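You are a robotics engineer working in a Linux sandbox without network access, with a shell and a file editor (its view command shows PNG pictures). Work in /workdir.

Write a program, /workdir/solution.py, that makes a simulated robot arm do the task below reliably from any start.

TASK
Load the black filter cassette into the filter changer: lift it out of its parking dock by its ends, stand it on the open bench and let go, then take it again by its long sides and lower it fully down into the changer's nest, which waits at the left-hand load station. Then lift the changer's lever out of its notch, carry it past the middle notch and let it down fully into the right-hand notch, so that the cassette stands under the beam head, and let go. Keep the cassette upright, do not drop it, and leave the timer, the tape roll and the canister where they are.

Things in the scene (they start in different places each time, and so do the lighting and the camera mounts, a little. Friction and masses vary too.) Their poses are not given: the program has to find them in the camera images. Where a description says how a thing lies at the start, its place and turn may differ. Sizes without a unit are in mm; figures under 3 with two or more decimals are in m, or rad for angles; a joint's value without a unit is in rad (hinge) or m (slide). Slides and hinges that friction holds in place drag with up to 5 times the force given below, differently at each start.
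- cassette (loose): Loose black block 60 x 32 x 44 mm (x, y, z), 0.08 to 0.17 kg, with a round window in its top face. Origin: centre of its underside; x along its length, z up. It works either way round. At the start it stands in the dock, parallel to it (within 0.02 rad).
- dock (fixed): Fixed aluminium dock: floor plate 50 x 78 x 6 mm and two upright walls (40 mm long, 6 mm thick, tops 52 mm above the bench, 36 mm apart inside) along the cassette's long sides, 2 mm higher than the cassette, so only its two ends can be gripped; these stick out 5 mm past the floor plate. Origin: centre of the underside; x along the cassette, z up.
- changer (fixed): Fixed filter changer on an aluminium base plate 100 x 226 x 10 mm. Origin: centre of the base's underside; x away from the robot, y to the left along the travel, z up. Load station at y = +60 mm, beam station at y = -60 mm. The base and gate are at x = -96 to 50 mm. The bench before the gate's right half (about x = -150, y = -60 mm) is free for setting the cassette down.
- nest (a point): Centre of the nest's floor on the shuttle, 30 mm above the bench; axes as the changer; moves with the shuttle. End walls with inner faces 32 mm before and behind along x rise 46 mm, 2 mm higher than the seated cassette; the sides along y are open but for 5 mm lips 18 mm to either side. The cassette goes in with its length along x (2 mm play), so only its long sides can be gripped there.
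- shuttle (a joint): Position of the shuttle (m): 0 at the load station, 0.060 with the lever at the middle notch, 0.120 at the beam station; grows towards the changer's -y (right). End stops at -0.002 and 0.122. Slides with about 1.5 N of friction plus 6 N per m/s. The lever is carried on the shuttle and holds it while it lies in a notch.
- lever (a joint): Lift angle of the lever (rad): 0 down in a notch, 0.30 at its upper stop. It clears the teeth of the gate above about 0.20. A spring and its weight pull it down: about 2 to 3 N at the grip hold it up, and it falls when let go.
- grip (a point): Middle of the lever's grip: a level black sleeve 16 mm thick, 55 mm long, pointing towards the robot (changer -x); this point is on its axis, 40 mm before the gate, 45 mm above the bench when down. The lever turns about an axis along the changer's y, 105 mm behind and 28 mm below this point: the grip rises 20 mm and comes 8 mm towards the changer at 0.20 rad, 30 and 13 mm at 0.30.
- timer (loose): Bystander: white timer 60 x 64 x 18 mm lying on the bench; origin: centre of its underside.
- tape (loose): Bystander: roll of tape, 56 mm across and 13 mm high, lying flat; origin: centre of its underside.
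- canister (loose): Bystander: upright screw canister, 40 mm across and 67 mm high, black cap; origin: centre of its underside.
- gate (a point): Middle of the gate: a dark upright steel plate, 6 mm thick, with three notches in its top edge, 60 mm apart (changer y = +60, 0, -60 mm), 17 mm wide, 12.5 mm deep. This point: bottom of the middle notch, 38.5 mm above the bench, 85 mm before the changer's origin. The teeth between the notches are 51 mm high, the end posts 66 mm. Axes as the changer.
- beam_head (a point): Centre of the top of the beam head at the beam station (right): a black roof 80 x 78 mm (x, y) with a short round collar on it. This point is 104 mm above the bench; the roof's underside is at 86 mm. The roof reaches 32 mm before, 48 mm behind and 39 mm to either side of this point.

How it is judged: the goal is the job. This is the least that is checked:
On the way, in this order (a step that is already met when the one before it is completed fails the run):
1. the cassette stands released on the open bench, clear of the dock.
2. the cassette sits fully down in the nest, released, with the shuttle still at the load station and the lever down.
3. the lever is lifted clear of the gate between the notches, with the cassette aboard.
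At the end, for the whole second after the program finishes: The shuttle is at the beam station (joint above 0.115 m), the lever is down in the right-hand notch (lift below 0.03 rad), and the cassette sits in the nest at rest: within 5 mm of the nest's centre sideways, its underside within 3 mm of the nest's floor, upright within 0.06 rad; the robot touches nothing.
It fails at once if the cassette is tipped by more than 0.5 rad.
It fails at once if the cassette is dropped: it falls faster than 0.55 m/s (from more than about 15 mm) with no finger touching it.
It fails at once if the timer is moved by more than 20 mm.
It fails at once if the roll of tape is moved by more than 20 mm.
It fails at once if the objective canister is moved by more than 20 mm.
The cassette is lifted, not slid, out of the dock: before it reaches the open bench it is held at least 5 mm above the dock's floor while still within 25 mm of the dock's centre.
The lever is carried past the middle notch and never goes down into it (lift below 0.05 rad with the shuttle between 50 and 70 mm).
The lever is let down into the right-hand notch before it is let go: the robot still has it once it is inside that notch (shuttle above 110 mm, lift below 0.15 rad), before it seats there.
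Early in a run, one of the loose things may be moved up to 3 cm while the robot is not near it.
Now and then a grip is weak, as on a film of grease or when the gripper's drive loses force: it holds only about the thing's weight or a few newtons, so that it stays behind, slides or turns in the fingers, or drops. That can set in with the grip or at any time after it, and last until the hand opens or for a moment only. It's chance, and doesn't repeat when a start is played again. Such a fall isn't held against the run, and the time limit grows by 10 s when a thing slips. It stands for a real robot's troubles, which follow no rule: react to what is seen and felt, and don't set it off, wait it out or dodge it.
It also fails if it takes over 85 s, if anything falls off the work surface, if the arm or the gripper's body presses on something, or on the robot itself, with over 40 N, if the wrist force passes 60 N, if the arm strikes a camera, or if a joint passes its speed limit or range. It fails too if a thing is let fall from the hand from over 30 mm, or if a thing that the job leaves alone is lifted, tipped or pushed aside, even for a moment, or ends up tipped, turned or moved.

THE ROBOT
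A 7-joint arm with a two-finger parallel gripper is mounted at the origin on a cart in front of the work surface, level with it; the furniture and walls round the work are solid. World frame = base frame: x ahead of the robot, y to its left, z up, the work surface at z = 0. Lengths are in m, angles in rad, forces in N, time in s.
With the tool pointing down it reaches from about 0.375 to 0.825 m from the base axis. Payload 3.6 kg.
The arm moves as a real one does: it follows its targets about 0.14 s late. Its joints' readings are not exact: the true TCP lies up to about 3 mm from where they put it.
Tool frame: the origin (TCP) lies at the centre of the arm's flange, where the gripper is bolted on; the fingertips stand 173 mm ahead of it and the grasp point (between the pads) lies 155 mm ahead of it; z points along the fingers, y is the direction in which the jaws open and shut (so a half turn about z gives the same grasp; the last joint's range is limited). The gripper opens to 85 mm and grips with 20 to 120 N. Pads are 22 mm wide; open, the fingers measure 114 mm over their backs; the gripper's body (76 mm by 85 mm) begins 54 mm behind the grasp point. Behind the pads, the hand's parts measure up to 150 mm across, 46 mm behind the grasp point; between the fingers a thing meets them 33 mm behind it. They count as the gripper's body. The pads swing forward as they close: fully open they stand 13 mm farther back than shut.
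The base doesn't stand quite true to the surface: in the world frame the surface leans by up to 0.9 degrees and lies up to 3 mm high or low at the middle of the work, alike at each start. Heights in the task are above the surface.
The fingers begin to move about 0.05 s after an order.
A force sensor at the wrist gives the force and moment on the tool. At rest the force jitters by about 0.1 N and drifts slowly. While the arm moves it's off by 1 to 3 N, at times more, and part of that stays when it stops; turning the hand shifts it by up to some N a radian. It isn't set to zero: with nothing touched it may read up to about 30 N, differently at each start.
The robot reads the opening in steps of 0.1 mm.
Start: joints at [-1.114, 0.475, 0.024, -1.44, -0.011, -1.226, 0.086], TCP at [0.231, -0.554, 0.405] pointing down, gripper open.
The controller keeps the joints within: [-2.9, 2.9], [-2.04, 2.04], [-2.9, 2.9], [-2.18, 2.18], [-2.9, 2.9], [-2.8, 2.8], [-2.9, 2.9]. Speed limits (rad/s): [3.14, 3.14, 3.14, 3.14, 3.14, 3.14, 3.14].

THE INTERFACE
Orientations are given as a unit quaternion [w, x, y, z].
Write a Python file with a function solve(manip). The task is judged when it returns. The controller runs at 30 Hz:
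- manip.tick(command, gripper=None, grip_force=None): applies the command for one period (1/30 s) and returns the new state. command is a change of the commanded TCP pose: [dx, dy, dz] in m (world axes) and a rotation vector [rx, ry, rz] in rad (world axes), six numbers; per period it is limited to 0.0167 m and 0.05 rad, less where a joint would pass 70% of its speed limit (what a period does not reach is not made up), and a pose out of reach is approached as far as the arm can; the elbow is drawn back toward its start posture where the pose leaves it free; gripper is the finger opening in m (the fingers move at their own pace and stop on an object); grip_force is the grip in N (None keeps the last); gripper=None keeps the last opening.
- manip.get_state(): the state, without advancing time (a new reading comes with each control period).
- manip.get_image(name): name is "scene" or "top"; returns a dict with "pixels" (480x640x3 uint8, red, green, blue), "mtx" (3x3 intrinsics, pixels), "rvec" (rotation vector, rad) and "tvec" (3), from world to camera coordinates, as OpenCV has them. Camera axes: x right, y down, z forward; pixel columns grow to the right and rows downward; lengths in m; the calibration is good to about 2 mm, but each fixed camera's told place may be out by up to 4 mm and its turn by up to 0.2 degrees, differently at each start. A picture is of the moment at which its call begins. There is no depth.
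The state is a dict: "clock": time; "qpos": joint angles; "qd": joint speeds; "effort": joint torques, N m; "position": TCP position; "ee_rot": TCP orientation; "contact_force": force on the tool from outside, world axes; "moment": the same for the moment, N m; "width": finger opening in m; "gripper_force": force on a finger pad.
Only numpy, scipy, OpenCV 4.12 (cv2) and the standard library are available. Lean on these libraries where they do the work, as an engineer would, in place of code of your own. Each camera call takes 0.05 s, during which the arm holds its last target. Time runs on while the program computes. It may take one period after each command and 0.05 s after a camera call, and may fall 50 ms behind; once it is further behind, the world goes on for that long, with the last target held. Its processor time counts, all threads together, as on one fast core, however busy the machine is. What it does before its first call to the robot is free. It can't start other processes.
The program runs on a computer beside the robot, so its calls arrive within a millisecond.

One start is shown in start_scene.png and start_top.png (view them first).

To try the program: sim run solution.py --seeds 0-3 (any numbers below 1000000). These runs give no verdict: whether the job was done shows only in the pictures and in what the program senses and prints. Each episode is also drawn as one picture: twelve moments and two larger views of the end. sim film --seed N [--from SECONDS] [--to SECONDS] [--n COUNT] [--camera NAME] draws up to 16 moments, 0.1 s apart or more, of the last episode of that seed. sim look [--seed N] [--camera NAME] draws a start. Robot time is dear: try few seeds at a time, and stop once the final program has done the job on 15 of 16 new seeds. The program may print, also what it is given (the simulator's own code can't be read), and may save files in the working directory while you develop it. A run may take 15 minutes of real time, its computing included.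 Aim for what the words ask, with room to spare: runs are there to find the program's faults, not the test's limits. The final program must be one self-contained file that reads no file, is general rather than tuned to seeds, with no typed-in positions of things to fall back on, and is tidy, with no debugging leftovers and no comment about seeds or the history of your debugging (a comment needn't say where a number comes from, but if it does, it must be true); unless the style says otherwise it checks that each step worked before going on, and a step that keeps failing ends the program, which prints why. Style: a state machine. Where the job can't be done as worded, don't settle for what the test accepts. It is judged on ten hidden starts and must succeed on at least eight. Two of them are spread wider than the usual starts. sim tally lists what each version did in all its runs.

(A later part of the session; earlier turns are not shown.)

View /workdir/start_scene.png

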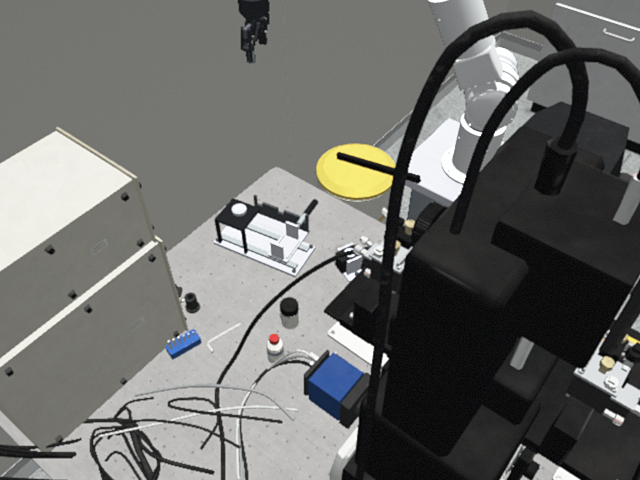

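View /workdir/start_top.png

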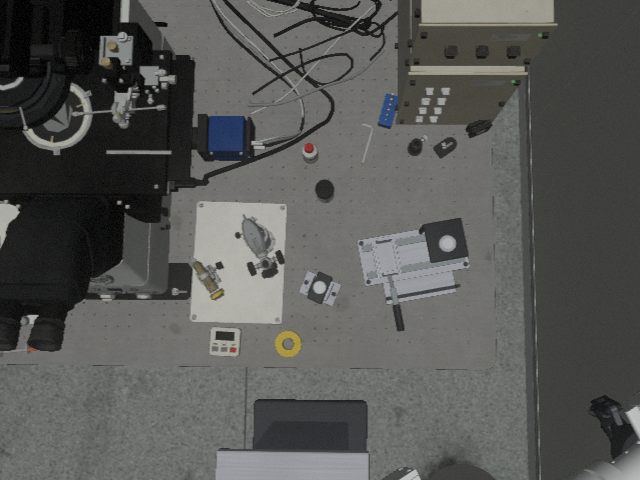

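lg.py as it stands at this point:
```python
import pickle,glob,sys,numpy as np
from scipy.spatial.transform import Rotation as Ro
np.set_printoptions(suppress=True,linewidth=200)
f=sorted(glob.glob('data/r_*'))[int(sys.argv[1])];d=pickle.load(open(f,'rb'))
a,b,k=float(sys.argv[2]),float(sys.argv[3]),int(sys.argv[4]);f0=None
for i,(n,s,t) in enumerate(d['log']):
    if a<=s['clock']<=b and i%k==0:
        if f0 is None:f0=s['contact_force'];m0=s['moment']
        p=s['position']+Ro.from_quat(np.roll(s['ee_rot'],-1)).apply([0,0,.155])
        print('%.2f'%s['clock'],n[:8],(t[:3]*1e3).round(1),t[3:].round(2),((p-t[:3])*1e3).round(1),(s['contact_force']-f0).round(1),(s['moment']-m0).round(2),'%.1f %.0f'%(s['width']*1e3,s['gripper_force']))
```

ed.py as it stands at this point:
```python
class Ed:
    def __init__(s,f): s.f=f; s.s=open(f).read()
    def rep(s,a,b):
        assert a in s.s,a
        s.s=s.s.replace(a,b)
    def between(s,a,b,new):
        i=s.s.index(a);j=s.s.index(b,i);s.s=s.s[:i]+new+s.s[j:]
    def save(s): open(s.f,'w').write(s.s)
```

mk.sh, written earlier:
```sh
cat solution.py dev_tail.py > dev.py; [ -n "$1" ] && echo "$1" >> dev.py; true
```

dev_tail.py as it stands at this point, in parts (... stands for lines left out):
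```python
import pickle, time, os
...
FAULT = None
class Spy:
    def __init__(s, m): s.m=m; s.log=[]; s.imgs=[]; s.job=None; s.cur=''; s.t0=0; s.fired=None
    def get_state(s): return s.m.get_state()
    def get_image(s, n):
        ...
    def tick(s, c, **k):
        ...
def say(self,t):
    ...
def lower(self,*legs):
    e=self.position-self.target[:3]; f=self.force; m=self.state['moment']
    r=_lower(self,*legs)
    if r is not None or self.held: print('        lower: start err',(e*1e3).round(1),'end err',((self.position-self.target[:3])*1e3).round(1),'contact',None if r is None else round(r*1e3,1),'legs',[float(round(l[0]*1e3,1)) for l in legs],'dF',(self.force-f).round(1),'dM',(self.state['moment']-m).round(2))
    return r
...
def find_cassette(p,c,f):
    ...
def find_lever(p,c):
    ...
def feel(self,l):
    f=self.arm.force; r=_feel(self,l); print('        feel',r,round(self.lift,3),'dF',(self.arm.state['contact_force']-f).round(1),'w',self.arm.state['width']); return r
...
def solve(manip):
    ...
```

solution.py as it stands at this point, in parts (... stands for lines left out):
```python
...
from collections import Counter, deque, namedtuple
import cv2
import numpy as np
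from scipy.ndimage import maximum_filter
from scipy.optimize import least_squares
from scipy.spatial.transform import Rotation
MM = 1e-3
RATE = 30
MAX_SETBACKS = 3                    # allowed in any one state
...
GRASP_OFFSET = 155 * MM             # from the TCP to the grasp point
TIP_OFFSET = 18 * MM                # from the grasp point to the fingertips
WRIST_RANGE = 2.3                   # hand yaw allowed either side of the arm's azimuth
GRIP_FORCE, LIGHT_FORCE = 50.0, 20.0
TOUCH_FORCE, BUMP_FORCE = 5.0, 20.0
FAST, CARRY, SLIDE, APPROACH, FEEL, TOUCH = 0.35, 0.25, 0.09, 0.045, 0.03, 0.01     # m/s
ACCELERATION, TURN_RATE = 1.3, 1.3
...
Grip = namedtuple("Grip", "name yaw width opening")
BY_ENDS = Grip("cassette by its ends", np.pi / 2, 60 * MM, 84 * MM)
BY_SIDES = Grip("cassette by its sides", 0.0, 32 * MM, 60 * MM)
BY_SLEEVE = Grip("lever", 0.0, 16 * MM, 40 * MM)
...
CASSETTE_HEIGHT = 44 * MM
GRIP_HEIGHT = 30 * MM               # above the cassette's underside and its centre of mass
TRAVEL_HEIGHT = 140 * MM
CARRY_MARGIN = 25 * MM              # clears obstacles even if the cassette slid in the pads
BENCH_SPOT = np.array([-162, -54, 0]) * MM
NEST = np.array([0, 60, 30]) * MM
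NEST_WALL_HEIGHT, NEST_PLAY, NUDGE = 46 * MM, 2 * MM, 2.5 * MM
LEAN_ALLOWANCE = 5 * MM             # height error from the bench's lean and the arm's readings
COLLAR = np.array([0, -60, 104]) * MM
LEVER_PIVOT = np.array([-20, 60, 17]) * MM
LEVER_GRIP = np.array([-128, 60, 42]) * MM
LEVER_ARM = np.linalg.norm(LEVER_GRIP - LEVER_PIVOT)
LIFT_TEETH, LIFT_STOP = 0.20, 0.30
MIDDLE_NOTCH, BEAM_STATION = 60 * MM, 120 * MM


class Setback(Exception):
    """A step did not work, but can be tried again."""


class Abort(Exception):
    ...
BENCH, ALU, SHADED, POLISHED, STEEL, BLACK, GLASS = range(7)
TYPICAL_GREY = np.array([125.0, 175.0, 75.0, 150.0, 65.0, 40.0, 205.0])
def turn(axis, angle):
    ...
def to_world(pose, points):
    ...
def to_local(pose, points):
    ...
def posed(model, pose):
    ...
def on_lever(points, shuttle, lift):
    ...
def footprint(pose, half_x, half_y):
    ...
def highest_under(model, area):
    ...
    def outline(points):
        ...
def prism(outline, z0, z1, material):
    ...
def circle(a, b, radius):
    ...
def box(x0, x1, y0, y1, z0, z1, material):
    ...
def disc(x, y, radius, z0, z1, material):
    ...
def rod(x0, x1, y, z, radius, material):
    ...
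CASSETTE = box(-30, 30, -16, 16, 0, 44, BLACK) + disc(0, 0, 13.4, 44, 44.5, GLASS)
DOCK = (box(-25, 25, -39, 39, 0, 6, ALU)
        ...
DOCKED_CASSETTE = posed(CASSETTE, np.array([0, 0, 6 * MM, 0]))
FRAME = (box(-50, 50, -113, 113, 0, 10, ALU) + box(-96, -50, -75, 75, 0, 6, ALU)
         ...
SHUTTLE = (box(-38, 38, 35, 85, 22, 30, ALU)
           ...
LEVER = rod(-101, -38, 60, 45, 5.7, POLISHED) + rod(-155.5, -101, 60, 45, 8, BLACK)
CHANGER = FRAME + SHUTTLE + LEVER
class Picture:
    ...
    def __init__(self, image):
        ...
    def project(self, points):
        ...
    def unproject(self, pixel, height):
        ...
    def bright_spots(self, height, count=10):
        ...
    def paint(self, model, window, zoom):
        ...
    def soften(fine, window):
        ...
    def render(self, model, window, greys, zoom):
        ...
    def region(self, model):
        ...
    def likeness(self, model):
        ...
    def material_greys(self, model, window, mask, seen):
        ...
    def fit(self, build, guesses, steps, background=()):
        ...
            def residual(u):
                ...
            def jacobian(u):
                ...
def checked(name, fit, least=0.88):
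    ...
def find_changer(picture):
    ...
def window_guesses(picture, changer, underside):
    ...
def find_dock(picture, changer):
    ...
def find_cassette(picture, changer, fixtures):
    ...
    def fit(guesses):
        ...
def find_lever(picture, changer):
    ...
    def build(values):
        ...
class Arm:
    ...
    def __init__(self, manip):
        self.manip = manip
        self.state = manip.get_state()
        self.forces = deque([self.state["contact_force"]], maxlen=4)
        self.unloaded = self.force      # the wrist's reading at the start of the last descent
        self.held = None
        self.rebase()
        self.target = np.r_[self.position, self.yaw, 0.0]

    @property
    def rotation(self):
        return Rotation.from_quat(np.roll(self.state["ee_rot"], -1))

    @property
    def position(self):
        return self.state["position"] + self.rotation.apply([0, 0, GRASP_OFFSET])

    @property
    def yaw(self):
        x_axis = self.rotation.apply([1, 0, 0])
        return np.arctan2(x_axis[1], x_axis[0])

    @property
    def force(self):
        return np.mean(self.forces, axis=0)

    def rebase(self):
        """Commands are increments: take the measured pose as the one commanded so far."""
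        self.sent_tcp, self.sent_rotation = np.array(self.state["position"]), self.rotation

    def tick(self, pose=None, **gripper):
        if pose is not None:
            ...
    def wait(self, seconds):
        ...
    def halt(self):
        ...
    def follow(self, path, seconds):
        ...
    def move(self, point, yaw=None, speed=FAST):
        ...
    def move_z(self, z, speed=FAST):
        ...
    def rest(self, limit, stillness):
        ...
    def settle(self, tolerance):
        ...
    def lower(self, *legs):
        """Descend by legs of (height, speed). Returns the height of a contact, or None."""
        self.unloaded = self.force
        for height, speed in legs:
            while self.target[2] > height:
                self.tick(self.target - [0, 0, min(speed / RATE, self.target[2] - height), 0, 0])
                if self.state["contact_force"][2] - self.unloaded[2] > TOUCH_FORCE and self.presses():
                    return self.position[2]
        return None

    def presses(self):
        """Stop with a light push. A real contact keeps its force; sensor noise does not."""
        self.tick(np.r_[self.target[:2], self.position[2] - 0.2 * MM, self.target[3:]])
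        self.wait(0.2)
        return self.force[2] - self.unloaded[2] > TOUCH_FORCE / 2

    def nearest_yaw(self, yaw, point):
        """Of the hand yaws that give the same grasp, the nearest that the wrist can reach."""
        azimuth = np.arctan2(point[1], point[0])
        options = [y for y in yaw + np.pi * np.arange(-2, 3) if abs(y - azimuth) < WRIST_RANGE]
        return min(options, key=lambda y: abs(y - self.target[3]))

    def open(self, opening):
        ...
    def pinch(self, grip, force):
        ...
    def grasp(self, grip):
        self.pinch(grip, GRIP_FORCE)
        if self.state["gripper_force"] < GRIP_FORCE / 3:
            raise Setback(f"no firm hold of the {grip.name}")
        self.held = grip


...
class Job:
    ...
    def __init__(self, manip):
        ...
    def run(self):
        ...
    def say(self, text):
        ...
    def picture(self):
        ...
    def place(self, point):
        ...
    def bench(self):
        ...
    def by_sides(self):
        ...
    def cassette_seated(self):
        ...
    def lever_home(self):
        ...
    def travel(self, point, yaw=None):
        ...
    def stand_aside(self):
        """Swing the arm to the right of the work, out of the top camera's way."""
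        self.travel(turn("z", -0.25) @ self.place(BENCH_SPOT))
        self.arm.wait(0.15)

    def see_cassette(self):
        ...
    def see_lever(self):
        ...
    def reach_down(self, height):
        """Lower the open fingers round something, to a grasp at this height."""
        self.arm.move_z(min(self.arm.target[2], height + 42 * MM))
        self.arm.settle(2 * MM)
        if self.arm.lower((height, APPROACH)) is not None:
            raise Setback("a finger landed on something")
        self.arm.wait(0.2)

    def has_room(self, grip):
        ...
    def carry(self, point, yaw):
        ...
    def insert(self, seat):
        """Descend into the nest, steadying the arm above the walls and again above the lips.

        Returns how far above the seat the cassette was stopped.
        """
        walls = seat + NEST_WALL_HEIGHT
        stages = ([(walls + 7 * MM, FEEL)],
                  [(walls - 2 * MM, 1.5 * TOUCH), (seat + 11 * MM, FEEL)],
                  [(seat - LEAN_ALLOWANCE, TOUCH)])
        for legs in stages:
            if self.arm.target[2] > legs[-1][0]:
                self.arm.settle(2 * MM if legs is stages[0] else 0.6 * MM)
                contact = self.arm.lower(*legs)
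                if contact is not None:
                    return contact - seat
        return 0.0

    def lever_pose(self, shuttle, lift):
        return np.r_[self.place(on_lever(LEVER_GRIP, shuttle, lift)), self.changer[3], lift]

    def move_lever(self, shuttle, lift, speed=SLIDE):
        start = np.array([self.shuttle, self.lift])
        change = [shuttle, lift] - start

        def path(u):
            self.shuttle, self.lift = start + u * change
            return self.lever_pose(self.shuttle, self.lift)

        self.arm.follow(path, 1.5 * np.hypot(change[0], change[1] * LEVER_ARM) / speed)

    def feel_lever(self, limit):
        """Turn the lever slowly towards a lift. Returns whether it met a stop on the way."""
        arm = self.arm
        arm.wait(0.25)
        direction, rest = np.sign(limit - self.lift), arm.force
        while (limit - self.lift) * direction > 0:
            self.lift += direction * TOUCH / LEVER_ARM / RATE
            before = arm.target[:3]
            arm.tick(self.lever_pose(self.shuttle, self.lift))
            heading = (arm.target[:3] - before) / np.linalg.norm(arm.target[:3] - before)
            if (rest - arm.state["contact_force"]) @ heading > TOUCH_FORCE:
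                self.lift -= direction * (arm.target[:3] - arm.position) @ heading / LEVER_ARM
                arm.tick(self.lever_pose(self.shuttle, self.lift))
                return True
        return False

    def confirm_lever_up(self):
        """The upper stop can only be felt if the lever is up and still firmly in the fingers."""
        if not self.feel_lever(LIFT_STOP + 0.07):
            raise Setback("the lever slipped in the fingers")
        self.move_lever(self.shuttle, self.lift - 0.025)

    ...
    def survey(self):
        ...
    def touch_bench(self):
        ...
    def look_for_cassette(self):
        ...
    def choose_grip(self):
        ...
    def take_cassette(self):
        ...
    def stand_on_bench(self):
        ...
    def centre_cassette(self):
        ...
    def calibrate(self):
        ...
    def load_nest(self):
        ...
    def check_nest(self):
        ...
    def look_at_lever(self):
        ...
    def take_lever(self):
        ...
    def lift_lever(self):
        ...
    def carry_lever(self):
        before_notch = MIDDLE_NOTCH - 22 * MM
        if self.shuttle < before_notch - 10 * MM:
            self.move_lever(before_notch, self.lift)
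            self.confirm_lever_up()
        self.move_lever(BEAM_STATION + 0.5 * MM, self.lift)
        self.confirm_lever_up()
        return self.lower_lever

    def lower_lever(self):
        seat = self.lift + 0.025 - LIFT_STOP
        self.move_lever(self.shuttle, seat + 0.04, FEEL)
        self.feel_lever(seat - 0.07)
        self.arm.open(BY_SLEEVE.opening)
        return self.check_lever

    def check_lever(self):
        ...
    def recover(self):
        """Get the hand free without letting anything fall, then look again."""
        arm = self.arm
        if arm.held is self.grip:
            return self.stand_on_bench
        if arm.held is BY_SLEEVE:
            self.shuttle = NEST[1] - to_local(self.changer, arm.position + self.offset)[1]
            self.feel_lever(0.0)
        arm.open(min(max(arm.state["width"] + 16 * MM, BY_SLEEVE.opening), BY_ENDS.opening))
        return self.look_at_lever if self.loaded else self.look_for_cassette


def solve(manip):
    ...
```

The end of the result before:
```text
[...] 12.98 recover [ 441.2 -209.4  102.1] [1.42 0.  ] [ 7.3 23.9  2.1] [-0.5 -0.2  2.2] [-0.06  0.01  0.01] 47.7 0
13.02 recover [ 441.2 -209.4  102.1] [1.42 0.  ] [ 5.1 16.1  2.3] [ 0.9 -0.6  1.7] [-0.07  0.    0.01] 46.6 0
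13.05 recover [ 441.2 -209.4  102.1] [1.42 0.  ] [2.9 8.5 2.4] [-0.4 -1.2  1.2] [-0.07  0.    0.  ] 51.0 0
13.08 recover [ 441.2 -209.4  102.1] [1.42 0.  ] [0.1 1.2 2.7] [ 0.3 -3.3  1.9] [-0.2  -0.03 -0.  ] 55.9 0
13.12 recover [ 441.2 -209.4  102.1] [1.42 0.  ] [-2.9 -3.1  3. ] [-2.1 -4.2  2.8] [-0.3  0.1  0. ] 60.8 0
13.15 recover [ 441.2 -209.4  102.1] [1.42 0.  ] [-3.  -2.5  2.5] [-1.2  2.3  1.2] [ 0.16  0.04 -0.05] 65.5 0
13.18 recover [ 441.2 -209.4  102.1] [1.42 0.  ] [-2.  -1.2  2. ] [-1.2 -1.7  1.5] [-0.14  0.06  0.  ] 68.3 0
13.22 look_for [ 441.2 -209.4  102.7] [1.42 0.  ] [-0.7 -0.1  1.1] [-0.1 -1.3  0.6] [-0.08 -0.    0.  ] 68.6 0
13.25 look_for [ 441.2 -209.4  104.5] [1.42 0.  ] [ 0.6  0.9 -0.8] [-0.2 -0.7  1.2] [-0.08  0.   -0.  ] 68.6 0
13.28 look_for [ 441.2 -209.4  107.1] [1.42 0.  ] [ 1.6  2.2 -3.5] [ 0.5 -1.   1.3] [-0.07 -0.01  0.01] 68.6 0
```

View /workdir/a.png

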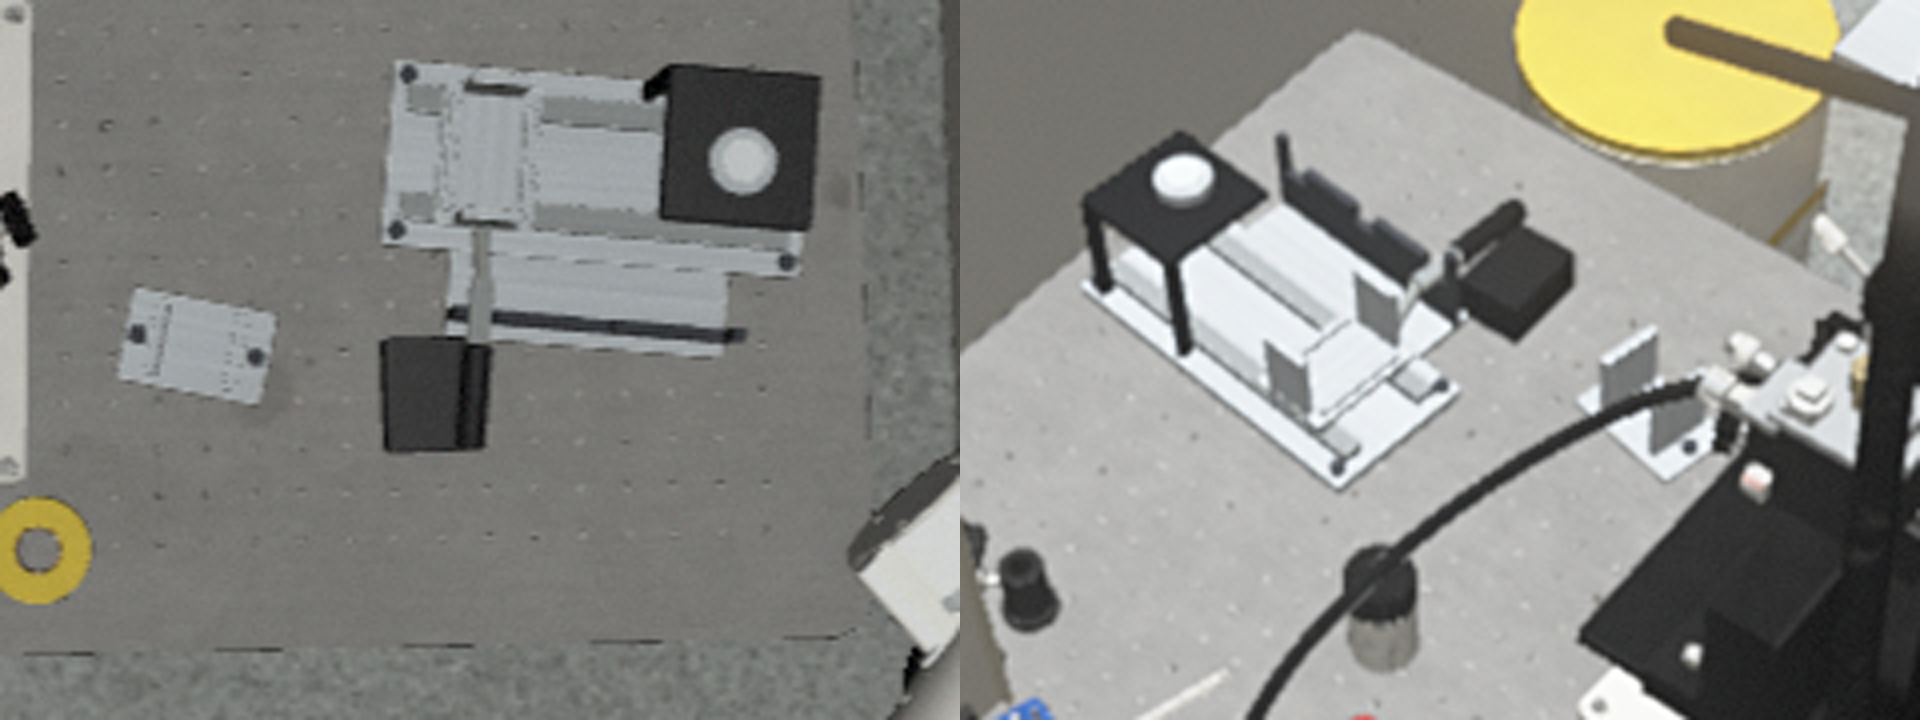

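```bash
cd /workdir; cat > scan.py <<'E'
import pickle,glob,sys,numpy as np,itertools
for f in sorted(glob.glob('data/r_*'))[int(sys.argv[1]):]:
    d=pickle.load(open(f,'rb'));print(d['changer'].round(3),end=' ')
    for n,g in itertools.groupby(d['log'],lambda r:r[0]):
        if n in('stand_on_bench','load_nest','lift_lever','carry_lever','lower_lever'):
            g=list(g);F=np.array([r[1]['gripper_force'] for r in g]);k=np.nonzero(F>0)[0]
            if len(k)<3: print(n[:5],'--',end='|');continue
            F=F[:k[-1]];print(n[:5],'%.0f %.0f %.0f @%.1f'%(F[0],F.max(),F.min(),g[F.argmin()][1]['clock']),end='|')
    print()
E
python3 scan.py 0; python3 lg.py 1 25.2 26.3 1 | cut -c1-160; python3 lg.py -1 35.9 36.3 1
```

```text
[ 0.587 -0.29  -0.013  0.223] stand 58 60 57 @15.7|load_ 51 51 50 @31.7|lift_ 54 54 53 @43.0|carry 54 54 53 @47.0|lower 54 54 53 @49.4|
[ 0.599 -0.248 -0.008 -0.17 ] stand 57 58 57 @13.2|load_ 51 51 38 @32.1|lift_ 53 54 53 @40.2|carry 54 54 53 @44.4|lower 54 55 54 @46.2|
[ 0.637 -0.251 -0.005  0.061] stand 57 58 57 @13.3|load_ 51 51 50 @28.5|lift_ 53 54 53 @41.0|carry 54 54 53 @42.7|lower 54 55 54 @47.0|
[ 0.604 -0.259 -0.006 -0.076] stand 57 57 54 @15.7|load_ 52 52 50 @28.1|lift_ 53 54 53 @40.9|carry 54 54 53 @45.0|lower 54 55 54 @46.7|
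[ 0.59  -0.278 -0.003 -0.164] stand 58 58 55 @14.0|load_ 51 51 50 @29.0|lift_ 53 54 53 @42.1|carry 54 54 53 @46.2|lower 54 55 54 @48.5|
[ 0.632 -0.273 -0.005 -0.031] stand 59 59 57 @19.6|load_ 51 51 50 @34.1|lift_ 53 54 53 @47.6|carry 54 54 3 @48.5|lift_ 53 54 53 @57.1|carry 54 54 53 @59.6|lower 54 55 54 @61.6|
[ 0.575 -0.283 -0.004 -0.101] stand 57 57 57 @12.2|
[ 0.599 -0.288 -0.004  0.15 ] stand 57 59 56 @14.8|load_ 51 51 0 @27.9|load_ 51 51 30 @40.0|lift_ 53 54 53 @48.5|carry 54 54 53 @52.7|lower 54 55 54 @54.5|
25.22 take_cas [ 429.3 -273.2   24.9] [-0.18  0.  ] [-0.3  0.   1.9] [0. 0. 0.] [0. 0. 0.] 59.9 0
25.25 take_cas [ 429.3 -273.2   24.9] [-0.18  0.  ] [-0.3  0.1  1.2] [-0.4 -0.3 -0.5] [0.01 0.01 0.  ] 59.9 0
25.28 take_cas [ 429.3 -273.2   24.9] [-0.18  0.  ] [-0.3  0.1  0.7] [-0.1 -0.1 -0.2] [-0.    0.01 -0.01] 59.9 0
25.32 take_cas [ 429.3 -273.2   24.9] [-0.18  0.  ] [-0.3  0.   0.4] [-0.3 -0.4 -0.4] [-0.  0.  0.] 59.9 0
25.35 take_cas [ 429.3 -273.2   24.9] [-0.18  0.  ] [-0.2  0.   0.3] [-0.1 -0.3 -0.1] [-0.  0. -0.] 59.9 0
25.38 take_cas [ 429.3 -273.2   24.9] [-0.18  0.  ] [-0.2  0.   0.2] [-0.1 -0.6  0.1] [0. 0. 0.] 58.6 0
25.42 take_cas [ 429.3 -273.2   24.9] [-0.18  0.  ] [-0.2  0.1  0.1] [-0.3 -0.5 -0. ] [-0.    0.   -0.01] 54.1 0
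25.45 take_cas [ 429.3 -273.2   24.9] [-0.18  0.  ] [-0.1  0.1  0.1] [-0.4 -0.3 -0.1] [0. 0. 0.] 49.3 0
25.48 take_cas [ 429.3 -273.2   24.9] [-0.18  0.  ] [-0.1  0.1  0.1] [-0.  -0.6 -0. ] [-0.  0. -0.] 44.3 0
25.52 take_cas [ 429.3 -273.2   24.9] [-0.18  0.  ] [-0.1  0.1  0.1] [-0.2 -0.7 -0.4] [-0.  0.  0.] 39.3 0
25.55 take_cas [ 429.3 -273.2   24.9] [-0.18  0.  ] [-0.1  0.2  0.1] [-0.2 -0.7 -0. ] [ 0.01  0.01 -0.  ] 34.3 0
25.58 take_cas [ 429.3 -273.2   24.9] [-0.18  0.  ] [-0.   0.1  0.4] [-0.2 -0.8  3.2] [-0.02  0.06 -0.  ] 31.3 50
25.62 take_cas [ 429.3 -273.2   24.9] [-0.18  0.  ] [0.  0.1 0.2] [-0.3 -0.9  6. ] [0.   0.13 0.01] 31.3 51
25.65 take_cas [ 429.3 -273.2   24.9] [-0.18  0.  ] [0.  0.  0.2] [ 0.2 -0.5  9. ] [ 0.17 -0.07  0.01] 31.3 51
25.68 take_cas [ 429.3 -273.2   24.9] [-0.18  0.  ] [0.  0.  0.2] [ 0.4 -0.   8.4] [ 0.21 -0.14  0.  ] 31.3 52
25.72 take_cas [ 429.3 -273.2   24.9] [-0.18  0.  ] [0.  0.  0.2] [ 0.2 -0.5 10.8] [ 0.16 -0.04  0.  ] 31.3 52
25.75 take_cas [ 429.3 -273.2   24.9] [-0.18  0.  ] [0.  0.  0.2] [-0.  -0.5 10.4] [ 0.16 -0.04  0.  ] 31.3 52
25.78 load_nes [ 429.3 -273.2   25.6] [-0.18  0.  ] [ 0.1  0.  -0.6] [-0.4 -0.9  4.7] [0.02 0.08 0.  ] 31.3 51
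25.82 load_nes [ 429.3 -273.2   27.5] [-0.18  0.  ] [ 0.1  0.  -2.5] [-0.3 -0.7  1.5] [-0.03  0.05  0.  ] 31.3 51
25.85 load_nes [ 429.3 -273.2   30.5] [-0.18  0.  ] [ 0.   0.  -5.6] [ 0.  -0.5  2.6] [ 0.01 -0.02  0.  ] 31.3 51
25.88 load_nes [ 429.3 -273.2   34.5] [-0.18  0.  ] [-0.   0.1 -9.6] [ 1.2 -1.4  0.8] [-0.06 -0.17 -0.01] 31.3 51
25.92 load_nes [ 429.3 -273.2   39.4] [-0.18  0.  ] [ -1.    0.7 -14.2] [-0.1 -0.2 -2.3] [ 0.02 -0.   -0.  ] 31.3 51
25.95 load_nes [ 429.3 -273.2   45. ] [-0.18  0.  ] [ -2.2   1.3 -18.3] [-0.1 -0.8 -1.9] [ 0.02  0.02 -0.  ] 31.3 49
25.98 load_nes [ 429.3 -273.2   51.1] [-0.18  0.  ] [ -3.    1.8 -21.8] [-0.2 -0.2 -1.6] [ 0.01 -0.   -0.  ] 31.5 40
26.02 load_nes [ 429.3 -273.2   57.8] [-0.18  0.  ] [ -3.6   2.2 -24.8] [-0.5 -0.5 -1.7] [0.01 0.01 0.  ] 31.5 38
26.05 load_nes [ 429.3 -273.2   64.7] [-0.18  0.  ] [ -3.9   2.5 -26.9] [ 0.2 -0.1 -1.8] [0.01 0.01 0.  ] 31.5 38
26.08 load_nes [ 429.3 -273.2   71.9] [-0.18  0.  ] [ -3.8   2.5 -28.6] [-0.2 -0.6 -1.8] [ 0.02 -0.01  0.01] 31.5 38
26.12 load_nes [ 429.3 -273.2   79.1] [-0.18  0.  ] [ -3.5   2.3 -29.8] [-0.7 -0.2 -0.5] [-0.   -0.01  0.  ] 31.5 38
26.15 load_nes [ 429.3 -273.2   86.3] [-0.18  0.  ] [ -3.1   2.  -30.5] [ 0.3  0.6 -1. ] [ 0. -0.  0.] 31.5 38
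26.18 load_nes [ 429.3 -273.2   93.2] [-0.18  0.  ] [ -2.7   1.7 -30.7] [ 0.  -0.5 -1.3] [-0.   -0.02  0.  ] 31.5 38
26.22 load_nes [ 429.3 -273.2   99.9] [-0.18  0.  ] [ -2.2   1.4 -30.5] [-0.8 -0.1 -1.4] [-0.03 -0.02  0.  ] 31.5 38
26.25 load_nes [ 429.3 -273.2  106. ] [-0.18  0.  ] [ -2.1   1.3 -29.7] [-0.1 -0.1 -1.3] [ 0.   -0.02 -0.  ] 31.5 38
26.28 load_nes [ 429.3 -273.2  111.6] [-0.18  0.  ] [ -2.    1.3 -28.4] [-0.3 -0.1 -1.9] [-0.   -0.02  0.  ] 31.5 38
35.90 load_nes [ 589.2 -227.6  122.5] [0.15 0.  ] [0.4 0.2 4.2] [0. 0. 0.] [0. 0. 0.] 31.3 50
35.93 load_nes [ 589.2 -227.6  121.5] [0.15 0.  ] [0.3 0.2 4.1] [-0.4  0.1 -0.1] [-0.01 -0.01 -0.  ] 31.3 50
35.97 load_nes [ 589.2 -227.6  120.5] [0.15 0.  ] [0.3 0.2 4.1] [-0.1  0.2 -0.4] [-0.01 -0.01  0.01] 31.3 50
36.00 load_nes [ 589.2 -227.6  119.5] [0.15 0.  ] [0.3 0.3 4.1] [-0.5 -0.2  0.2] [-0.01 -0.    0.01] 31.3 50
36.03 load_nes [ 589.2 -227.6  118.5] [0.15 0.  ] [0.2 0.3 4. ] [-0.5  0.2  0.4] [-0.01 -0.    0.01] 31.3 50
36.07 load_nes [ 589.2 -227.6  117.5] [0.15 0.  ] [0.2 0.3 4. ] [-0.7 -0.2  0.4] [-0.01 -0.01  0.01] 31.3 50
36.10 load_nes [ 589.2 -227.6  116.5] [0.15 0.  ] [0.2 0.3 4. ] [-0.8 -0.2  0.3] [-0.01 -0.01 -0.01] 31.5 36
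36.13 load_nes [ 589.2 -227.6  115.5] [0.15 0.  ] [0.2 0.3 4. ] [-0.5 -0.1 -0. ] [-0.   -0.01  0.  ] 31.6 32
36.17 load_nes [ 589.2 -227.6  114.5] [0.15 0.  ] [0.2 0.4 3.9] [-0.5 -0.2  0.1] [-0.   -0.01  0.  ] 31.6 31
36.20 load_nes [ 589.2 -227.6  113.5] [0.15 0.  ] [0.2 0.4 3.9] [-0.6  0.4  0.4] [-0.   -0.01  0.  ] 31.6 30
36.23 load_nes [ 589.2 -227.6  112.5] [0.15 0.  ] [0.1 0.4 3.9] [-0.5  0.   0.6] [-0.   -0.01 -0.  ] 31.6 30
36.27 load_nes [ 589.2 -227.6  111.5] [0.15 0.  ] [0.1 0.3 3.9] [-0.6 -0.1  0.6] [-0.   -0.01  0.  ] 31.6 30
36.30 load_nes [ 589.2 -227.6  110.5] [0.15 0.  ] [0.  0.1 3.9] [-0.6 -0.5  0.3] [-0.01 -0.01 -0.  ] 31.6 30
```

```bash
cd /workdir; python3 lg.py -3 47.8 51.2 2 | cut -c1-160; sim film --seed 6 --from 47.8 --to 51 --n 8 --camera top
```

```text
47.83 carry_le [ 513.9 -210.7   66.2] [-0.03  0.28] [-1.4  0.7 -0.3] [0. 0. 0.] [0. 0. 0.] 14.7 54
47.89 carry_le [ 513.8 -213.8   66.2] [-0.03  0.28] [-1.5  3.8 -0.8] [-1.1  0.4  0.8] [ 0.08  0.15 -0.05] 14.7 54
47.96 carry_le [ 513.6 -218.4   66.2] [-0.03  0.28] [-1.6  8.2 -1.2] [-1.8  5.1  1.1] [ 0.82  0.24 -0.25] 14.7 54
48.02 carry_le [ 513.5 -224.    66.2] [-0.03  0.28] [-1.4 13.5 -1.1] [-1.5  4.3  1.5] [ 0.72  0.2  -0.34] 14.7 54
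48.09 carry_le [ 513.3 -229.9   66.2] [-0.03  0.28] [-1.3 18.6 -1.1] [-0.8  9.7  0.5] [ 1.14  0.03 -0.55] 14.7 54
48.16 carry_le [ 513.1 -235.7   66.2] [-0.03  0.28] [ 0.4 19.1 -0.6] [ 6.6  5.5 -6.5] [ 0.79 -1.16 -0.4 ] 17.6 3
48.23 carry_le [ 512.9 -240.9   66.2] [-0.03  0.28] [ 1.3 18.7 -0.4] [ 5.5  5.5 -6.5] [ 0.8 -1.1 -0.4] 17.7 3
48.29 carry_le [ 512.8 -244.9   66.2] [-0.03  0.28] [ 1.5 17.  -0.4] [ 5.7  4.8 -7.1] [ 0.74 -1.14 -0.38] 17.7 3
48.36 carry_le [ 512.7 -247.1   66.2] [-0.03  0.28] [ 1.5 14.2 -0.4] [ 6.4  4.5 -7.8] [ 0.71 -1.18 -0.37] 17.7 3
48.42 carry_le [ 512.7 -247.4   66.2] [-0.03  0.28] [ 1.3 10.6 -0.4] [ 7.3  4.7 -7.9] [ 0.66 -1.24 -0.36] 17.7 3
48.49 carry_le [ 512.7 -247.4   66.2] [-0.03  0.28] [ 1.3  8.4 -0.4] [ 6.9  4.2 -7.7] [ 0.64 -1.25 -0.36] 17.7 3
48.56 carry_le [ 512.7 -247.4   66.2] [-0.03  0.28] [ 1.3  7.6 -0.4] [ 6.7  4.5 -7.4] [ 0.67 -1.21 -0.37] 17.7 3
48.62 carry_le [ 512.7 -247.4   66.2] [-0.03  0.28] [ 1.3  7.4 -0.4] [ 6.6  4.8 -7.8] [ 0.68 -1.18 -0.37] 17.7 3
48.69 carry_le [ 512.9 -247.4   66.5] [-0.03  0.29] [ 1.1  7.3 -0.7] [ 6.5  4.6 -7.3] [ 0.69 -1.18 -0.37] 17.7 3
48.76 carry_le [ 513.2 -247.4   67.1] [-0.03  0.29] [ 0.9  7.3 -1.1] [ 6.5  5.  -7.7] [ 0.67 -1.21 -0.37] 17.7 3
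48.83 carry_le [ 513.6 -247.4   67.7] [-0.03  0.3 ] [ 0.7  7.3 -1.3] [ 6.5  4.6 -8.1] [ 0.69 -1.22 -0.38] 17.7 3
48.89 carry_le [ 513.9 -247.4   68.2] [-0.03  0.31] [ 0.6  7.2 -1.4] [ 6.9  4.3 -7.8] [ 0.68 -1.24 -0.37] 17.7 3
48.96 carry_le [ 514.2 -247.4   68.8] [-0.03  0.31] [ 0.6  7.  -1.5] [ 7.   4.3 -7.5] [ 0.68 -1.26 -0.38] 17.7 3
49.02 carry_le [ 514.6 -247.4   69.4] [-0.03  0.32] [ 0.5  6.9 -1.5] [ 7.1  4.6 -7.9] [ 0.67 -1.28 -0.39] 17.7 3
49.09 carry_le [ 514.9 -247.5   69.9] [-0.03  0.32] [ 0.5  6.7 -1.5] [ 7.   4.7 -8.5] [ 0.66 -1.29 -0.39] 17.7 3
49.16 carry_le [ 515.3 -247.5   70.5] [-0.03  0.33] [ 0.4  6.7 -1.8] [  7.5   4.6 -10. ] [ 0.63 -1.5  -0.4 ] 17.7 3
49.23 carry_le [ 515.6 -247.5   71.1] [-0.03  0.34] [ 0.6  6.7 -1.9] [  8.2   4.4 -10.2] [ 0.63 -1.64 -0.42] 17.7 3
49.29 carry_le [ 516.  -247.5   71.6] [-0.03  0.34] [ 0.7  6.5 -1.9] [  8.8   4.3 -10.7] [ 0.61 -1.75 -0.43] 17.7 3
49.36 carry_le [ 516.3 -247.5   72.2] [-0.03  0.35] [ 0.7  6.4 -2. ] [  9.    4.7 -11. ] [ 0.62 -1.81 -0.45] 17.7 3
49.42 carry_le [ 516.7 -247.5   72.8] [-0.03  0.35] [ 0.7  6.3 -2. ] [  8.9   4.3 -11.4] [ 0.62 -1.84 -0.45] 17.7 3
49.49 carry_le [ 517.1 -247.5   73.3] [-0.03  0.36] [ 0.8  6.2 -2. ] [  8.9   4.2 -10.8] [ 0.6  -1.82 -0.45] 17.7 3
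49.56 carry_le [ 517.4 -247.5   73.9] [-0.03  0.37] [ 0.8  6.2 -2. ] [  9.    3.9 -10.6] [ 0.6  -1.83 -0.46] 17.7 3
49.62 carry_le [ 517.8 -247.5   74.4] [-0.03  0.37] [ 0.8  6.2 -2. ] [  8.8   4.3 -10.8] [ 0.6  -1.83 -0.47] 17.7 3
49.69 recover [ 517.8 -247.5   74.4] [-0.03  0.37] [ 1.2  6.2 -1.5] [  8.5   4.1 -10.5] [ 0.6  -1.81 -0.46] 17.7 3
49.76 recover [ 517.8 -247.5   74.4] [-0.03  0.37] [ 1.5  6.2 -1.3] [  8.6   4.1 -10.7] [ 0.6  -1.82 -0.48] 17.7 3
49.83 recover [ 517.8 -247.5   74.4] [-0.03  0.37] [ 1.6  6.2 -1.1] [  9.    4.5 -10.7] [ 0.58 -1.82 -0.49] 17.7 3
49.89 recover [ 517.8 -247.5   74.4] [-0.03  0.37] [ 1.7  6.2 -1. ] [  8.5   4.3 -10.9] [ 0.57 -1.81 -0.48] 17.7 3
49.96 recover [ 517.6 -241.3   73.9] [-0.03  0.37] [ 2.  -0.  -0.4] [ 8.7  3.1 -9.9] [ 0.43 -1.78 -0.42] 17.7 2
50.02 recover [ 517.3 -241.3   73.3] [-0.03  0.36] [ 4.6  0.4 -0.5] [13.1 -2.2 -7. ] [-0.34 -2.1  -0.16] 17.7 0
50.09 recover [ 518.5 -241.4   75.1] [-0.03  0.38] [ 2.7  1.4 -3.1] [ 9.8 -0.5 -7.6] [-0.25 -1.96 -0.2 ] 17.7 0
50.16 recover [ 518.5 -241.4   75.1] [-0.03  0.38] [ 1.   1.8 -2.3] [11.2 -0.8 -7.3] [-0.25 -2.03 -0.18] 23.6 0
50.23 recover [ 518.5 -241.4   75.1] [-0.03  0.38] [ 0.4  1.6 -1.1] [10.9 -1.  -7.1] [-0.27 -2.04 -0.18] 33.5 0
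50.29 look_at_ [ 518.5 -241.4   75.7] [-0.03  0.37] [ 0.6  1.8 -1.1] [11.4 -0.9 -7.1] [-0.26 -2.05 -0.18] 39.8 0
50.36 look_at_ [ 518.5 -241.4   80.6] [-0.03  0.34] [ 0.5  1.6 -5.9] [11.4 -0.8 -7.9] [-0.25 -2.05 -0.19] 40.0 0
50.42 look_at_ [ 518.5 -241.4   88.9] [-0.03  0.29] [  1.3   0.8 -12.8] [11.7 -0.9 -8.1] [-0.29 -2.09 -0.18] 40.0 0
50.49 look_at_ [ 518.5 -241.4   99.4] [-0.03  0.22] [  1.8   1.3 -18.6] [12.4 -0.5 -8.6] [-0.24 -2.06 -0.17] 40.0 0
50.56 look_at_ [ 518.5 -241.4  110.6] [-0.03  0.15] [  2.2   1.6 -21.8] [12.3 -0.7 -6.6] [-0.21 -2.   -0.15] 40.0 0
50.62 look_at_ [ 518.5 -241.4  121. ] [-0.03  0.09] [  2.3   1.3 -22.1] [10.9 -1.4 -7.7] [-0.19 -1.94 -0.12] 40.0 0
50.69 look_at_ [ 518.5 -241.4  129.4] [-0.03  0.03] [  2.4   1.  -19.5] [11.  -1.1 -7.4] [-0.16 -1.87 -0.09] 40.0 0
50.76 look_at_ [ 518.5 -241.4  134.2] [-0.03  0.  ] [  2.3   0.7 -14.1] [11.1 -1.2 -7.4] [-0.12 -1.81 -0.09] 40.0 0
50.83 look_at_ [ 518.  -241.9  134.9] [-0.03  0.  ] [ 2.6  0.9 -6.6] [10.9 -1.1 -7.6] [-0.1  -1.76 -0.06] 40.0 0
50.89 look_at_ [ 514.8 -245.9  134.9] [-0.03  0.  ] [ 5.4  4.7 -1.9] [11.2 -1.1 -7.2] [-0.08 -1.76 -0.05] 40.0 0
50.96 look_at_ [ 508.8 -253.5  134.9] [-0.03  0.  ] [10.2 11.1 -0.5] [11.5 -0.3 -7.4] [-0.04 -1.79 -0.04] 40.0 0
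51.02 look_at_ [ 500.4 -264.1  134.9] [-0.03  0.  ] [14.5 17.4 -0.4] [12.3  0.  -7.9] [-0.02 -1.8  -0.04] 40.0 0
51.09 look_at_ [ 490.  -277.1  134.9] [-0.03  0.  ] [18.4 22.6 -0.5] [12.3  0.1 -7.4] [-0.05 -1.78 -0.03] 40.0 0
51.16 look_at_ [ 478.1 -292.1  134.9] [-0.03  0.  ] [21.8 26.8 -0.5] [12.4  1.  -8.3] [-0.04 -1.78 -0.04] 40.0 0
picture: /workdir/pics/part_1_6.png
```

```bash
cd /workdir; python3 - <<'E'
from ed import Ed
e=Ed('solution.py')
e.rep("count=10","count=16")
e.rep('turn("z", -0.25)','turn("z", -0.3)')
e.rep('''    def rebase(self):''','''    @property
    def firm(self):
        """A grip that weakens shows as a fall in the pads' force."""
        return self.state["gripper_force"] > 0.85 * GRIP_FORCE

    def rebase(self):''')
e.rep('''if self.state["gripper_force"] < GRIP_FORCE / 3:''',"if not self.firm:")
e.between("        self.unloaded = self.force\n        for height","    def nearest_yaw",'''        self.unloaded = self.force
        for height, speed in legs:
            while self.target[2] > height:
                self.tick(self.target - [0, 0, min(speed / RATE, self.target[2] - height), 0, 0])
                if self.landed():
                    return self.position[2]
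        for _ in range(round(0.3 * RATE)):      # the arm is still catching up with its target
            self.tick()
            if self.landed():
                return self.position[2]
        return None

    def landed(self):
        """On a push from below, stop and feel again: a contact keeps its force, noise does not."""
        if self.state["contact_force"][2] - self.unloaded[2] < TOUCH_FORCE:
            return False
        self.tick(np.r_[self.target[:2], self.position[2] - 0.2 * MM, self.target[3:]])
        self.wait(0.2)
        return self.force[2] - self.unloaded[2] > TOUCH_FORCE / 2

''')
e.rep('''            raise Setback("a finger landed on something")
        self.arm.wait(0.2)
''','''            raise Setback("a finger landed on something")
''')
e.between("        stages = (","    def lever_pose",'''        stages = ((2 * MM, [(walls + 7 * MM, FEEL)]),
                  (0.6 * MM, [(walls - 2 * MM, 1.5 * TOUCH), (seat + 11 * MM, FEEL)]),
                  (0.6 * MM, [(seat - LEAN_ALLOWANCE, TOUCH)]))
        for tolerance, legs in stages:
            if self.arm.target[2] > legs[-1][0]:
                self.arm.settle(tolerance)
                contact = self.arm.lower(*legs)
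                if contact is not None:
                    return contact - seat
        return 0.0

    def felt_shuttle(self):
        """The shuttle's position, from where the hand on the lever really is."""
        return NEST[1] - to_local(self.changer, self.arm.position + self.offset)[1]

''')
e.rep('''        def path(u):
''','''        def path(u):
            if not self.arm.firm and self.felt_shuttle() < MIDDLE_NOTCH - 15 * MM:
                self.arm.halt()
                raise Setback("the grip on the lever has weakened")
''')
e.rep('''        self.move_lever(BEAM_STATION + 0.5 * MM, self.lift)
        self.confirm_lever_up()
''','''        self.move_lever(BEAM_STATION, self.lift)
        self.arm.wait(0.2)
        # The slide's friction can hold the arm short of its target.
        while self.felt_shuttle() < BEAM_STATION - 0.5 * MM:
            if self.shuttle > BEAM_STATION + 20 * MM:
                raise Setback("the shuttle does not reach the beam station")
            self.shuttle += 2 * TOUCH / RATE
            self.arm.tick(self.lever_pose(self.shuttle, self.lift))
        self.shuttle = BEAM_STATION + 0.5 * MM
        self.confirm_lever_up()
''')
e.rep('''        arm.wait(0.25)
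        direction''','''        arm.tick(self.lever_pose(self.shuttle, self.lift))
        arm.wait(0.2)
        direction''')
e.rep("self.shuttle = NEST[1] - to_local(self.changer, arm.position + self.offset)[1]","self.shuttle = self.felt_shuttle()")
e.rep("self.move_lever(self.shuttle, self.lift - 0.025)","self.move_lever(self.shuttle, self.lift - LIFT_SLACK)")
e.rep("self.lift + 0.025 - LIFT_STOP","self.lift + LIFT_SLACK - LIFT_STOP")
e.rep("LIFT_TEETH, LIFT_STOP = 0.20, 0.30\n","LIFT_TEETH, LIFT_STOP = 0.20, 0.30\nLIFT_SLACK = 0.025                  # the lever is carried this far below its upper stop\n")
e.save()
e=Ed('dev_tail.py')
e.rep("if r is not None or self.held:","if r is not None or (self.held and legs[-1][1]<.02):")
e.rep("'w',self.arm.state['width'])","'s %.1f'%(self.felt_shuttle()*1e3))")
e.save()
E
cat > f1.txt <<'E'
_ln=Job.load_nest
def load_nest(self):
    self.offset[:2]+=[.004,.004]
    try: return _ln(self)
    finally: self.offset[:2]-=[.004,.004]
Job.load_nest=load_nest
FAULT=('carry_lever',1.9,9,.006)
E
sh mk.sh "$(cat f1.txt)"; sim run dev.py --seeds 9
sh mk.sh; sim run dev.py --seeds 10-13 | grep -v "choose\|look_\|take_\|cassette in changer frame \[-1"; python3 scan.py -5
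```

```text
seed 9: ran (68.52 s, 1.18 s of it while the program computed)
  peaks (forces smoothed over 0.04 s; joint_speed as a share of its limit): {'wrist_N': 20.25, 'joint_speed': 0.35}
  printed:
      0.0 s  survey
      0.0 s  touch_bench
            lower: start err [-3.9 -2.1  0.4] end err [-0.1  0.   0.3] contact 13.6 legs [-4.0] dF [-0.1  0.1  4. ] dM [ 0.04 -0.03 -0.  ]
      6.1 s  look_for_cassette
            cassette in changer frame [-227.4  154.7    6. ] -0.132
      7.9 s  choose_grip
      7.9 s  take_cassette
     12.3 s  stand_on_bench
            lower: start err [0.9 0.7 0.6] end err [-0.  -0.   0.2] contact 25.1 legs [30.7, 16.7] dF [1.1 0.5 9.6] dM [0.05 0.04 0.01]
     16.9 s  centre_cassette
     22.1 s  calibrate
            cassette in changer frame [-156.5  -52.5    0. ] -0.007
     23.9 s  choose_grip
     23.9 s  take_cassette
     27.5 s  load_nest
            lower: start err [-0.1  0.   0.1] end err [-0.1  0.   0.1] contact 103.9 legs [99.7, 66.7] dF [0.5 0.6 9.6] dM [ 0.13  0.11 -0.01]
            lower: start err [-0.1  0.   0.1] end err [-0.1  0.   0.2] contact 63.1 legs [50.7] dF [-0.5  1.   8.5] dM [ 0.08 -0.02 -0.  ]
            lower: start err [-0.3  0.4 -0.2] end err [0.1 0.5 0.2] contact 58.2 legs [50.7] dF [0.2 0.6 9.6] dM [ 0.19 -0.01  0.01]
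     38.3 s  check_nest
            cassette in changer frame [-1.5 59.8 30. ] 0.004
     40.6 s  look_at_lever
            lever [0.0003 0.0025]
     41.1 s  take_lever
     45.1 s  lift_lever
            feel True 0.305 dF [-5.3  1.8 -4. ] s 0.6
     46.8 s  carry_lever
            feel True 0.304 dF [ 0.3 -0.6 -7.2] s 34.3
       FAULT 48.7667
     48.9 s  carry_lever failed: the grip on the lever has weakened
     48.9 s  recover
            feel False -0.001 dF [ 7.6 -3.1 -2.2] s 39.9
     52.4 s  look_at_lever
            lever [0.0379 0.1865]
     54.3 s  take_lever
     58.4 s  lift_lever
            feel True 0.303 dF [-6.2 -0.8 -2.7] s 38.0
     59.8 s  carry_lever
            feel True 0.3 dF [ 3.6 -5.9 -8.1] s 120.8
     62.6 s  lower_lever
            feel True -0.016 dF [ 2.8 -1.5  6.1] s 120.7
     65.3 s  check_lever
            lever [0.1204 0.0115]
     67.1 s  done
    changer [ 0.6607 -0.2141 -0.002   0.1463] dock [ 0.4134 -0.0941 -0.002   0.018 ] offset [5.2 2.3 2.4] bench -4.4
seed 9 drawn, picture: /workdir/pics/film_26_9.png
1 run
seed 10: ran (52.68 s, 1.27 s of it while the program computed)
  peaks (forces smoothed over 0.04 s; joint_speed as a share of its limit): {'wrist_N': 19.11, 'joint_speed': 0.36}
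  printed:
      0.0 s  survey
      0.0 s  touch_bench
            lower: start err [-4.  -2.   0.4] end err [-0.2  0.1  0.3] contact 13.5 legs [-7.4] dF [0.1 0.5 4.7] dM [ 0.03 -0.04 -0.  ]
            cassette in changer frame [-226.    38.7    6. ] -0.351
     12.0 s  stand_on_bench
            lower: start err [0.5 0.2 0.6] end err [-0.5  0.1  0.2] contact 25.2 legs [30.5, 16.5] dF [-0.4  0.8  8.1] dM [ 0.04 -0.1   0.  ]
     15.9 s  centre_cassette
     21.1 s  calibrate
     26.5 s  load_nest
            lower: start err [-0.1  0.3  0.1] end err [-0.1  0.2  0.2] contact 58.2 legs [50.7] dF [0.2 0.9 7.3] dM [ 0.26 -0.04  0.01]
     34.0 s  check_nest
            cassette in changer frame [ 0.5 60.1 30. ] -0.003
            lever [-0.0001  0.0062]
     40.8 s  lift_lever
            feel True 0.307 dF [-5.8  1.6 -4.5] s 0.1
     42.5 s  carry_lever
            feel True 0.306 dF [-0.4 -1.2 -7.6] s 33.3
            feel True 0.3 dF [ 1.4 -5.2 -8.5] s 120.7
     47.1 s  lower_lever
            feel True -0.014 dF [-0.8  0.1  7. ] s 120.7
     49.5 s  check_lever
            lever [0.1201 0.0197]
     51.3 s  done
    changer [ 0.6574 -0.2458 -0.0054 -0.1386] dock [ 0.4387 -0.1766 -0.0054 -0.4744] offset [ 1.3  3.2 -0.9] bench -4.5
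seed 11: ran (52.18 s, 1.16 s of it while the program computed)
  peaks (forces smoothed over 0.04 s; joint_speed as a share of its limit): {'wrist_N': 19.26, 'joint_speed': 0.4}
  printed:
      0.0 s  survey
      0.0 s  touch_bench
            lower: start err [-4.1 -2.   0.4] end err [-0.1  0.1  0.2] contact 12.4 legs [-8.7] dF [-0.3  0.9  7.2] dM [ 0.05 -0.04 -0.  ]
     11.4 s  stand_on_bench
            lower: start err [0.3 0.  0.7] end err [-1.1  0.5  0.2] contact 22.4 legs [29.3, 15.3] dF [-0.1  0.7  7.3] dM [ 0.08 -0.12  0.01]
     16.0 s  centre_cassette
     21.1 s  calibrate
     26.4 s  load_nest
            lower: start err [-0.1  0.1  0.1] end err [-0.2  0.   0.2] contact 57.1 legs [49.6] dF [-0.   0.9  8.9] dM [ 0.3  -0.09 -0.02]
     33.8 s  check_nest
            cassette in changer frame [ 0.1 60.4 30. ] -0.006
            lever [0. 0.]
     40.4 s  lift_lever
            feel True 0.306 dF [-4.   1.9 -4.5] s 0.2
     42.1 s  carry_lever
            feel True 0.305 dF [ 0.  -1.5 -7.7] s 33.0
            feel True 0.298 dF [ 0.9 -6.9 -9. ] s 120.7
     46.6 s  lower_lever
            feel True -0.018 dF [-1.7  0.6  7.3] s 120.7
     49.0 s  check_lever
            lever [0.1204 0.0049]
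     50.8 s  done
    changer [ 0.575  -0.2817 -0.0067 -0.1903] dock [ 0.4577 -0.1185 -0.0067 -0.8676] offset [-3.8 -0.2 -1.1] bench -5.6
seed 12: ran (52.93 s, 1.24 s of it while the program computed)
  peaks (forces smoothed over 0.04 s; joint_speed as a share of its limit): {'wrist_N': 18.63, 'joint_speed': 0.37}
  printed:
      0.0 s  survey
      0.0 s  touch_bench
            lower: start err [-3.9 -2.1  0.4] end err [-0.2  0.1  0.3] contact 13.3 legs [-4.7] dF [-0.4  0.9  9.1] dM [ 0.09 -0.05 -0.01]
            cassette in changer frame [-215.8   33.2    6. ] -0.184
     12.2 s  stand_on_bench
            lower: start err [0.5 0.2 0.6] end err [-0.2 -0.1  0.2] contact 25.1 legs [30.4, 16.4] dF [-0.7  0.8  7.1] dM [ 0.04 -0.1  -0.01]
     16.1 s  centre_cassette
     21.3 s  calibrate
     26.7 s  load_nest
            lower: start err [-0.2  0.2  0.1] end err [-0.3 -0.1  0.2] contact 58.0 legs [50.5] dF [-0.2  0.3  7.6] dM [ 0.12 -0.01 -0.01]
     34.2 s  check_nest
            cassette in changer frame [ 0.1 59.3 30. ] -0.007
            lever [-0.0006  0.0113]
     40.9 s  lift_lever
            feel True 0.314 dF [-5.   1.6 -4.4] s -0.7
     42.7 s  carry_lever
            feel True 0.313 dF [ 0.5 -0.9 -7.9] s 33.5
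            feel True 0.309 dF [-0.  -7.2 -9.1] s 120.9
     47.3 s  lower_lever
            feel True -0.008 dF [-1.2  1.   7.4] s 120.9
     49.8 s  check_lever
            lever [0.1204 0.0191]
     51.5 s  done
    changer [ 0.641  -0.2429 -0.0027 -0.126 ] dock [ 0.4306 -0.1829 -0.0027 -0.3111] offset [0.4 4.7 2. ] bench -4.7
seed 13: ran (54.49 s, 1.21 s of it while the program computed)
  peaks (forces smoothed over 0.04 s; joint_speed as a share of its limit): {'wrist_N': 19.68, 'joint_speed': 0.36}
  printed:
      0.0 s  survey
      0.0 s  touch_bench
            lower: start err [-4.  -2.1  0.4] end err [-0.2  0.1  0.3] contact 13.0 legs [-5.2] dF [0.2 0.6 4.6] dM [ 0.04 -0.04 -0.01]
            cassette in changer frame [-84.5 173.6   6. ] -0.404
     12.2 s  stand_on_bench
            lower: start err [0.9 0.4 0.8] end err [-0.5  0.1  0.2] contact 22.1 legs [29.8, 15.8] dF [0.2 0.7 6.9] dM [-0.   -0.09  0.01]
     17.2 s  centre_cassette
     22.4 s  calibrate
     27.7 s  load_nest
            lower: start err [-0.2  0.   0.1] end err [-0.3 -0.1  0.1] contact None legs [50.2] dF [-0.1 -0.5  4.3] dM [-0.05  0.03 -0.01]
     35.9 s  check_nest
            cassette in changer frame [-0.1 59.9 30. ] -0.007
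            lever [0.0002 0.    ]
     42.7 s  lift_lever
            feel True 0.306 dF [-4.1  1.  -5.9] s 0.3
     44.4 s  carry_lever
            feel True 0.304 dF [ 0.2 -1.1 -6.9] s 32.4
            feel True 0.298 dF [ 3.  -6.8 -9. ] s 120.6
     48.9 s  lower_lever
            feel True -0.016 dF [-1.3  0.6  7.3] s 120.7
     51.3 s  check_lever
            lever [0.1201 0.0179]
     53.1 s  done
    changer [ 0.641  -0.2755 -0.0032 -0.0859] dock [ 0.5713 -0.0954 -0.0032 -0.4958] offset [7.4 3.1 1.8] bench -5.0
seed 10 drawn, picture: /workdir/pics/film_30_10.png
seed 11 drawn, picture: /workdir/pics/film_30_11.png
seed 12 drawn, picture: /workdir/pics/film_30_12.png
seed 13 drawn, picture: /workdir/pics/film_30_13.png
4 run
[ 0.661 -0.214 -0.002  0.146] stand 56 56 55 @12.4|load_ 51 52 50 @36.3|lift_ 53 54 53 @46.6|carry 54 54 4 @48.8|lift_ 53 54 53 @59.6|carry 54 54 53 @62.5|lower 54 54 53 @64.9|
[ 0.657 -0.246 -0.005 -0.139] stand 57 58 57 @12.8|load_ 51 51 50 @28.6|lift_ 53 54 53 @42.4|carry 54 54 53 @44.1|lower 54 55 54 @48.8|
[ 0.575 -0.282 -0.007 -0.19 ] stand 57 58 56 @13.3|load_ 51 51 50 @28.2|lift_ 53 54 53 @41.9|carry 54 54 53 @46.4|lower 54 55 54 @48.1|
[ 0.641 -0.243 -0.003 -0.126] stand 57 58 57 @13.9|load_ 51 51 50 @28.8|lift_ 53 54 53 @42.5|carry 54 54 52 @47.2|lower 54 54 53 @48.9|
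[ 0.641 -0.276 -0.003 -0.086] stand 58 58 57 @12.8|load_ 51 51 29 @35.3|lift_ 53 54 53 @44.2|carry 54 54 53 @45.8|lower 54 55 54 @50.4|
```

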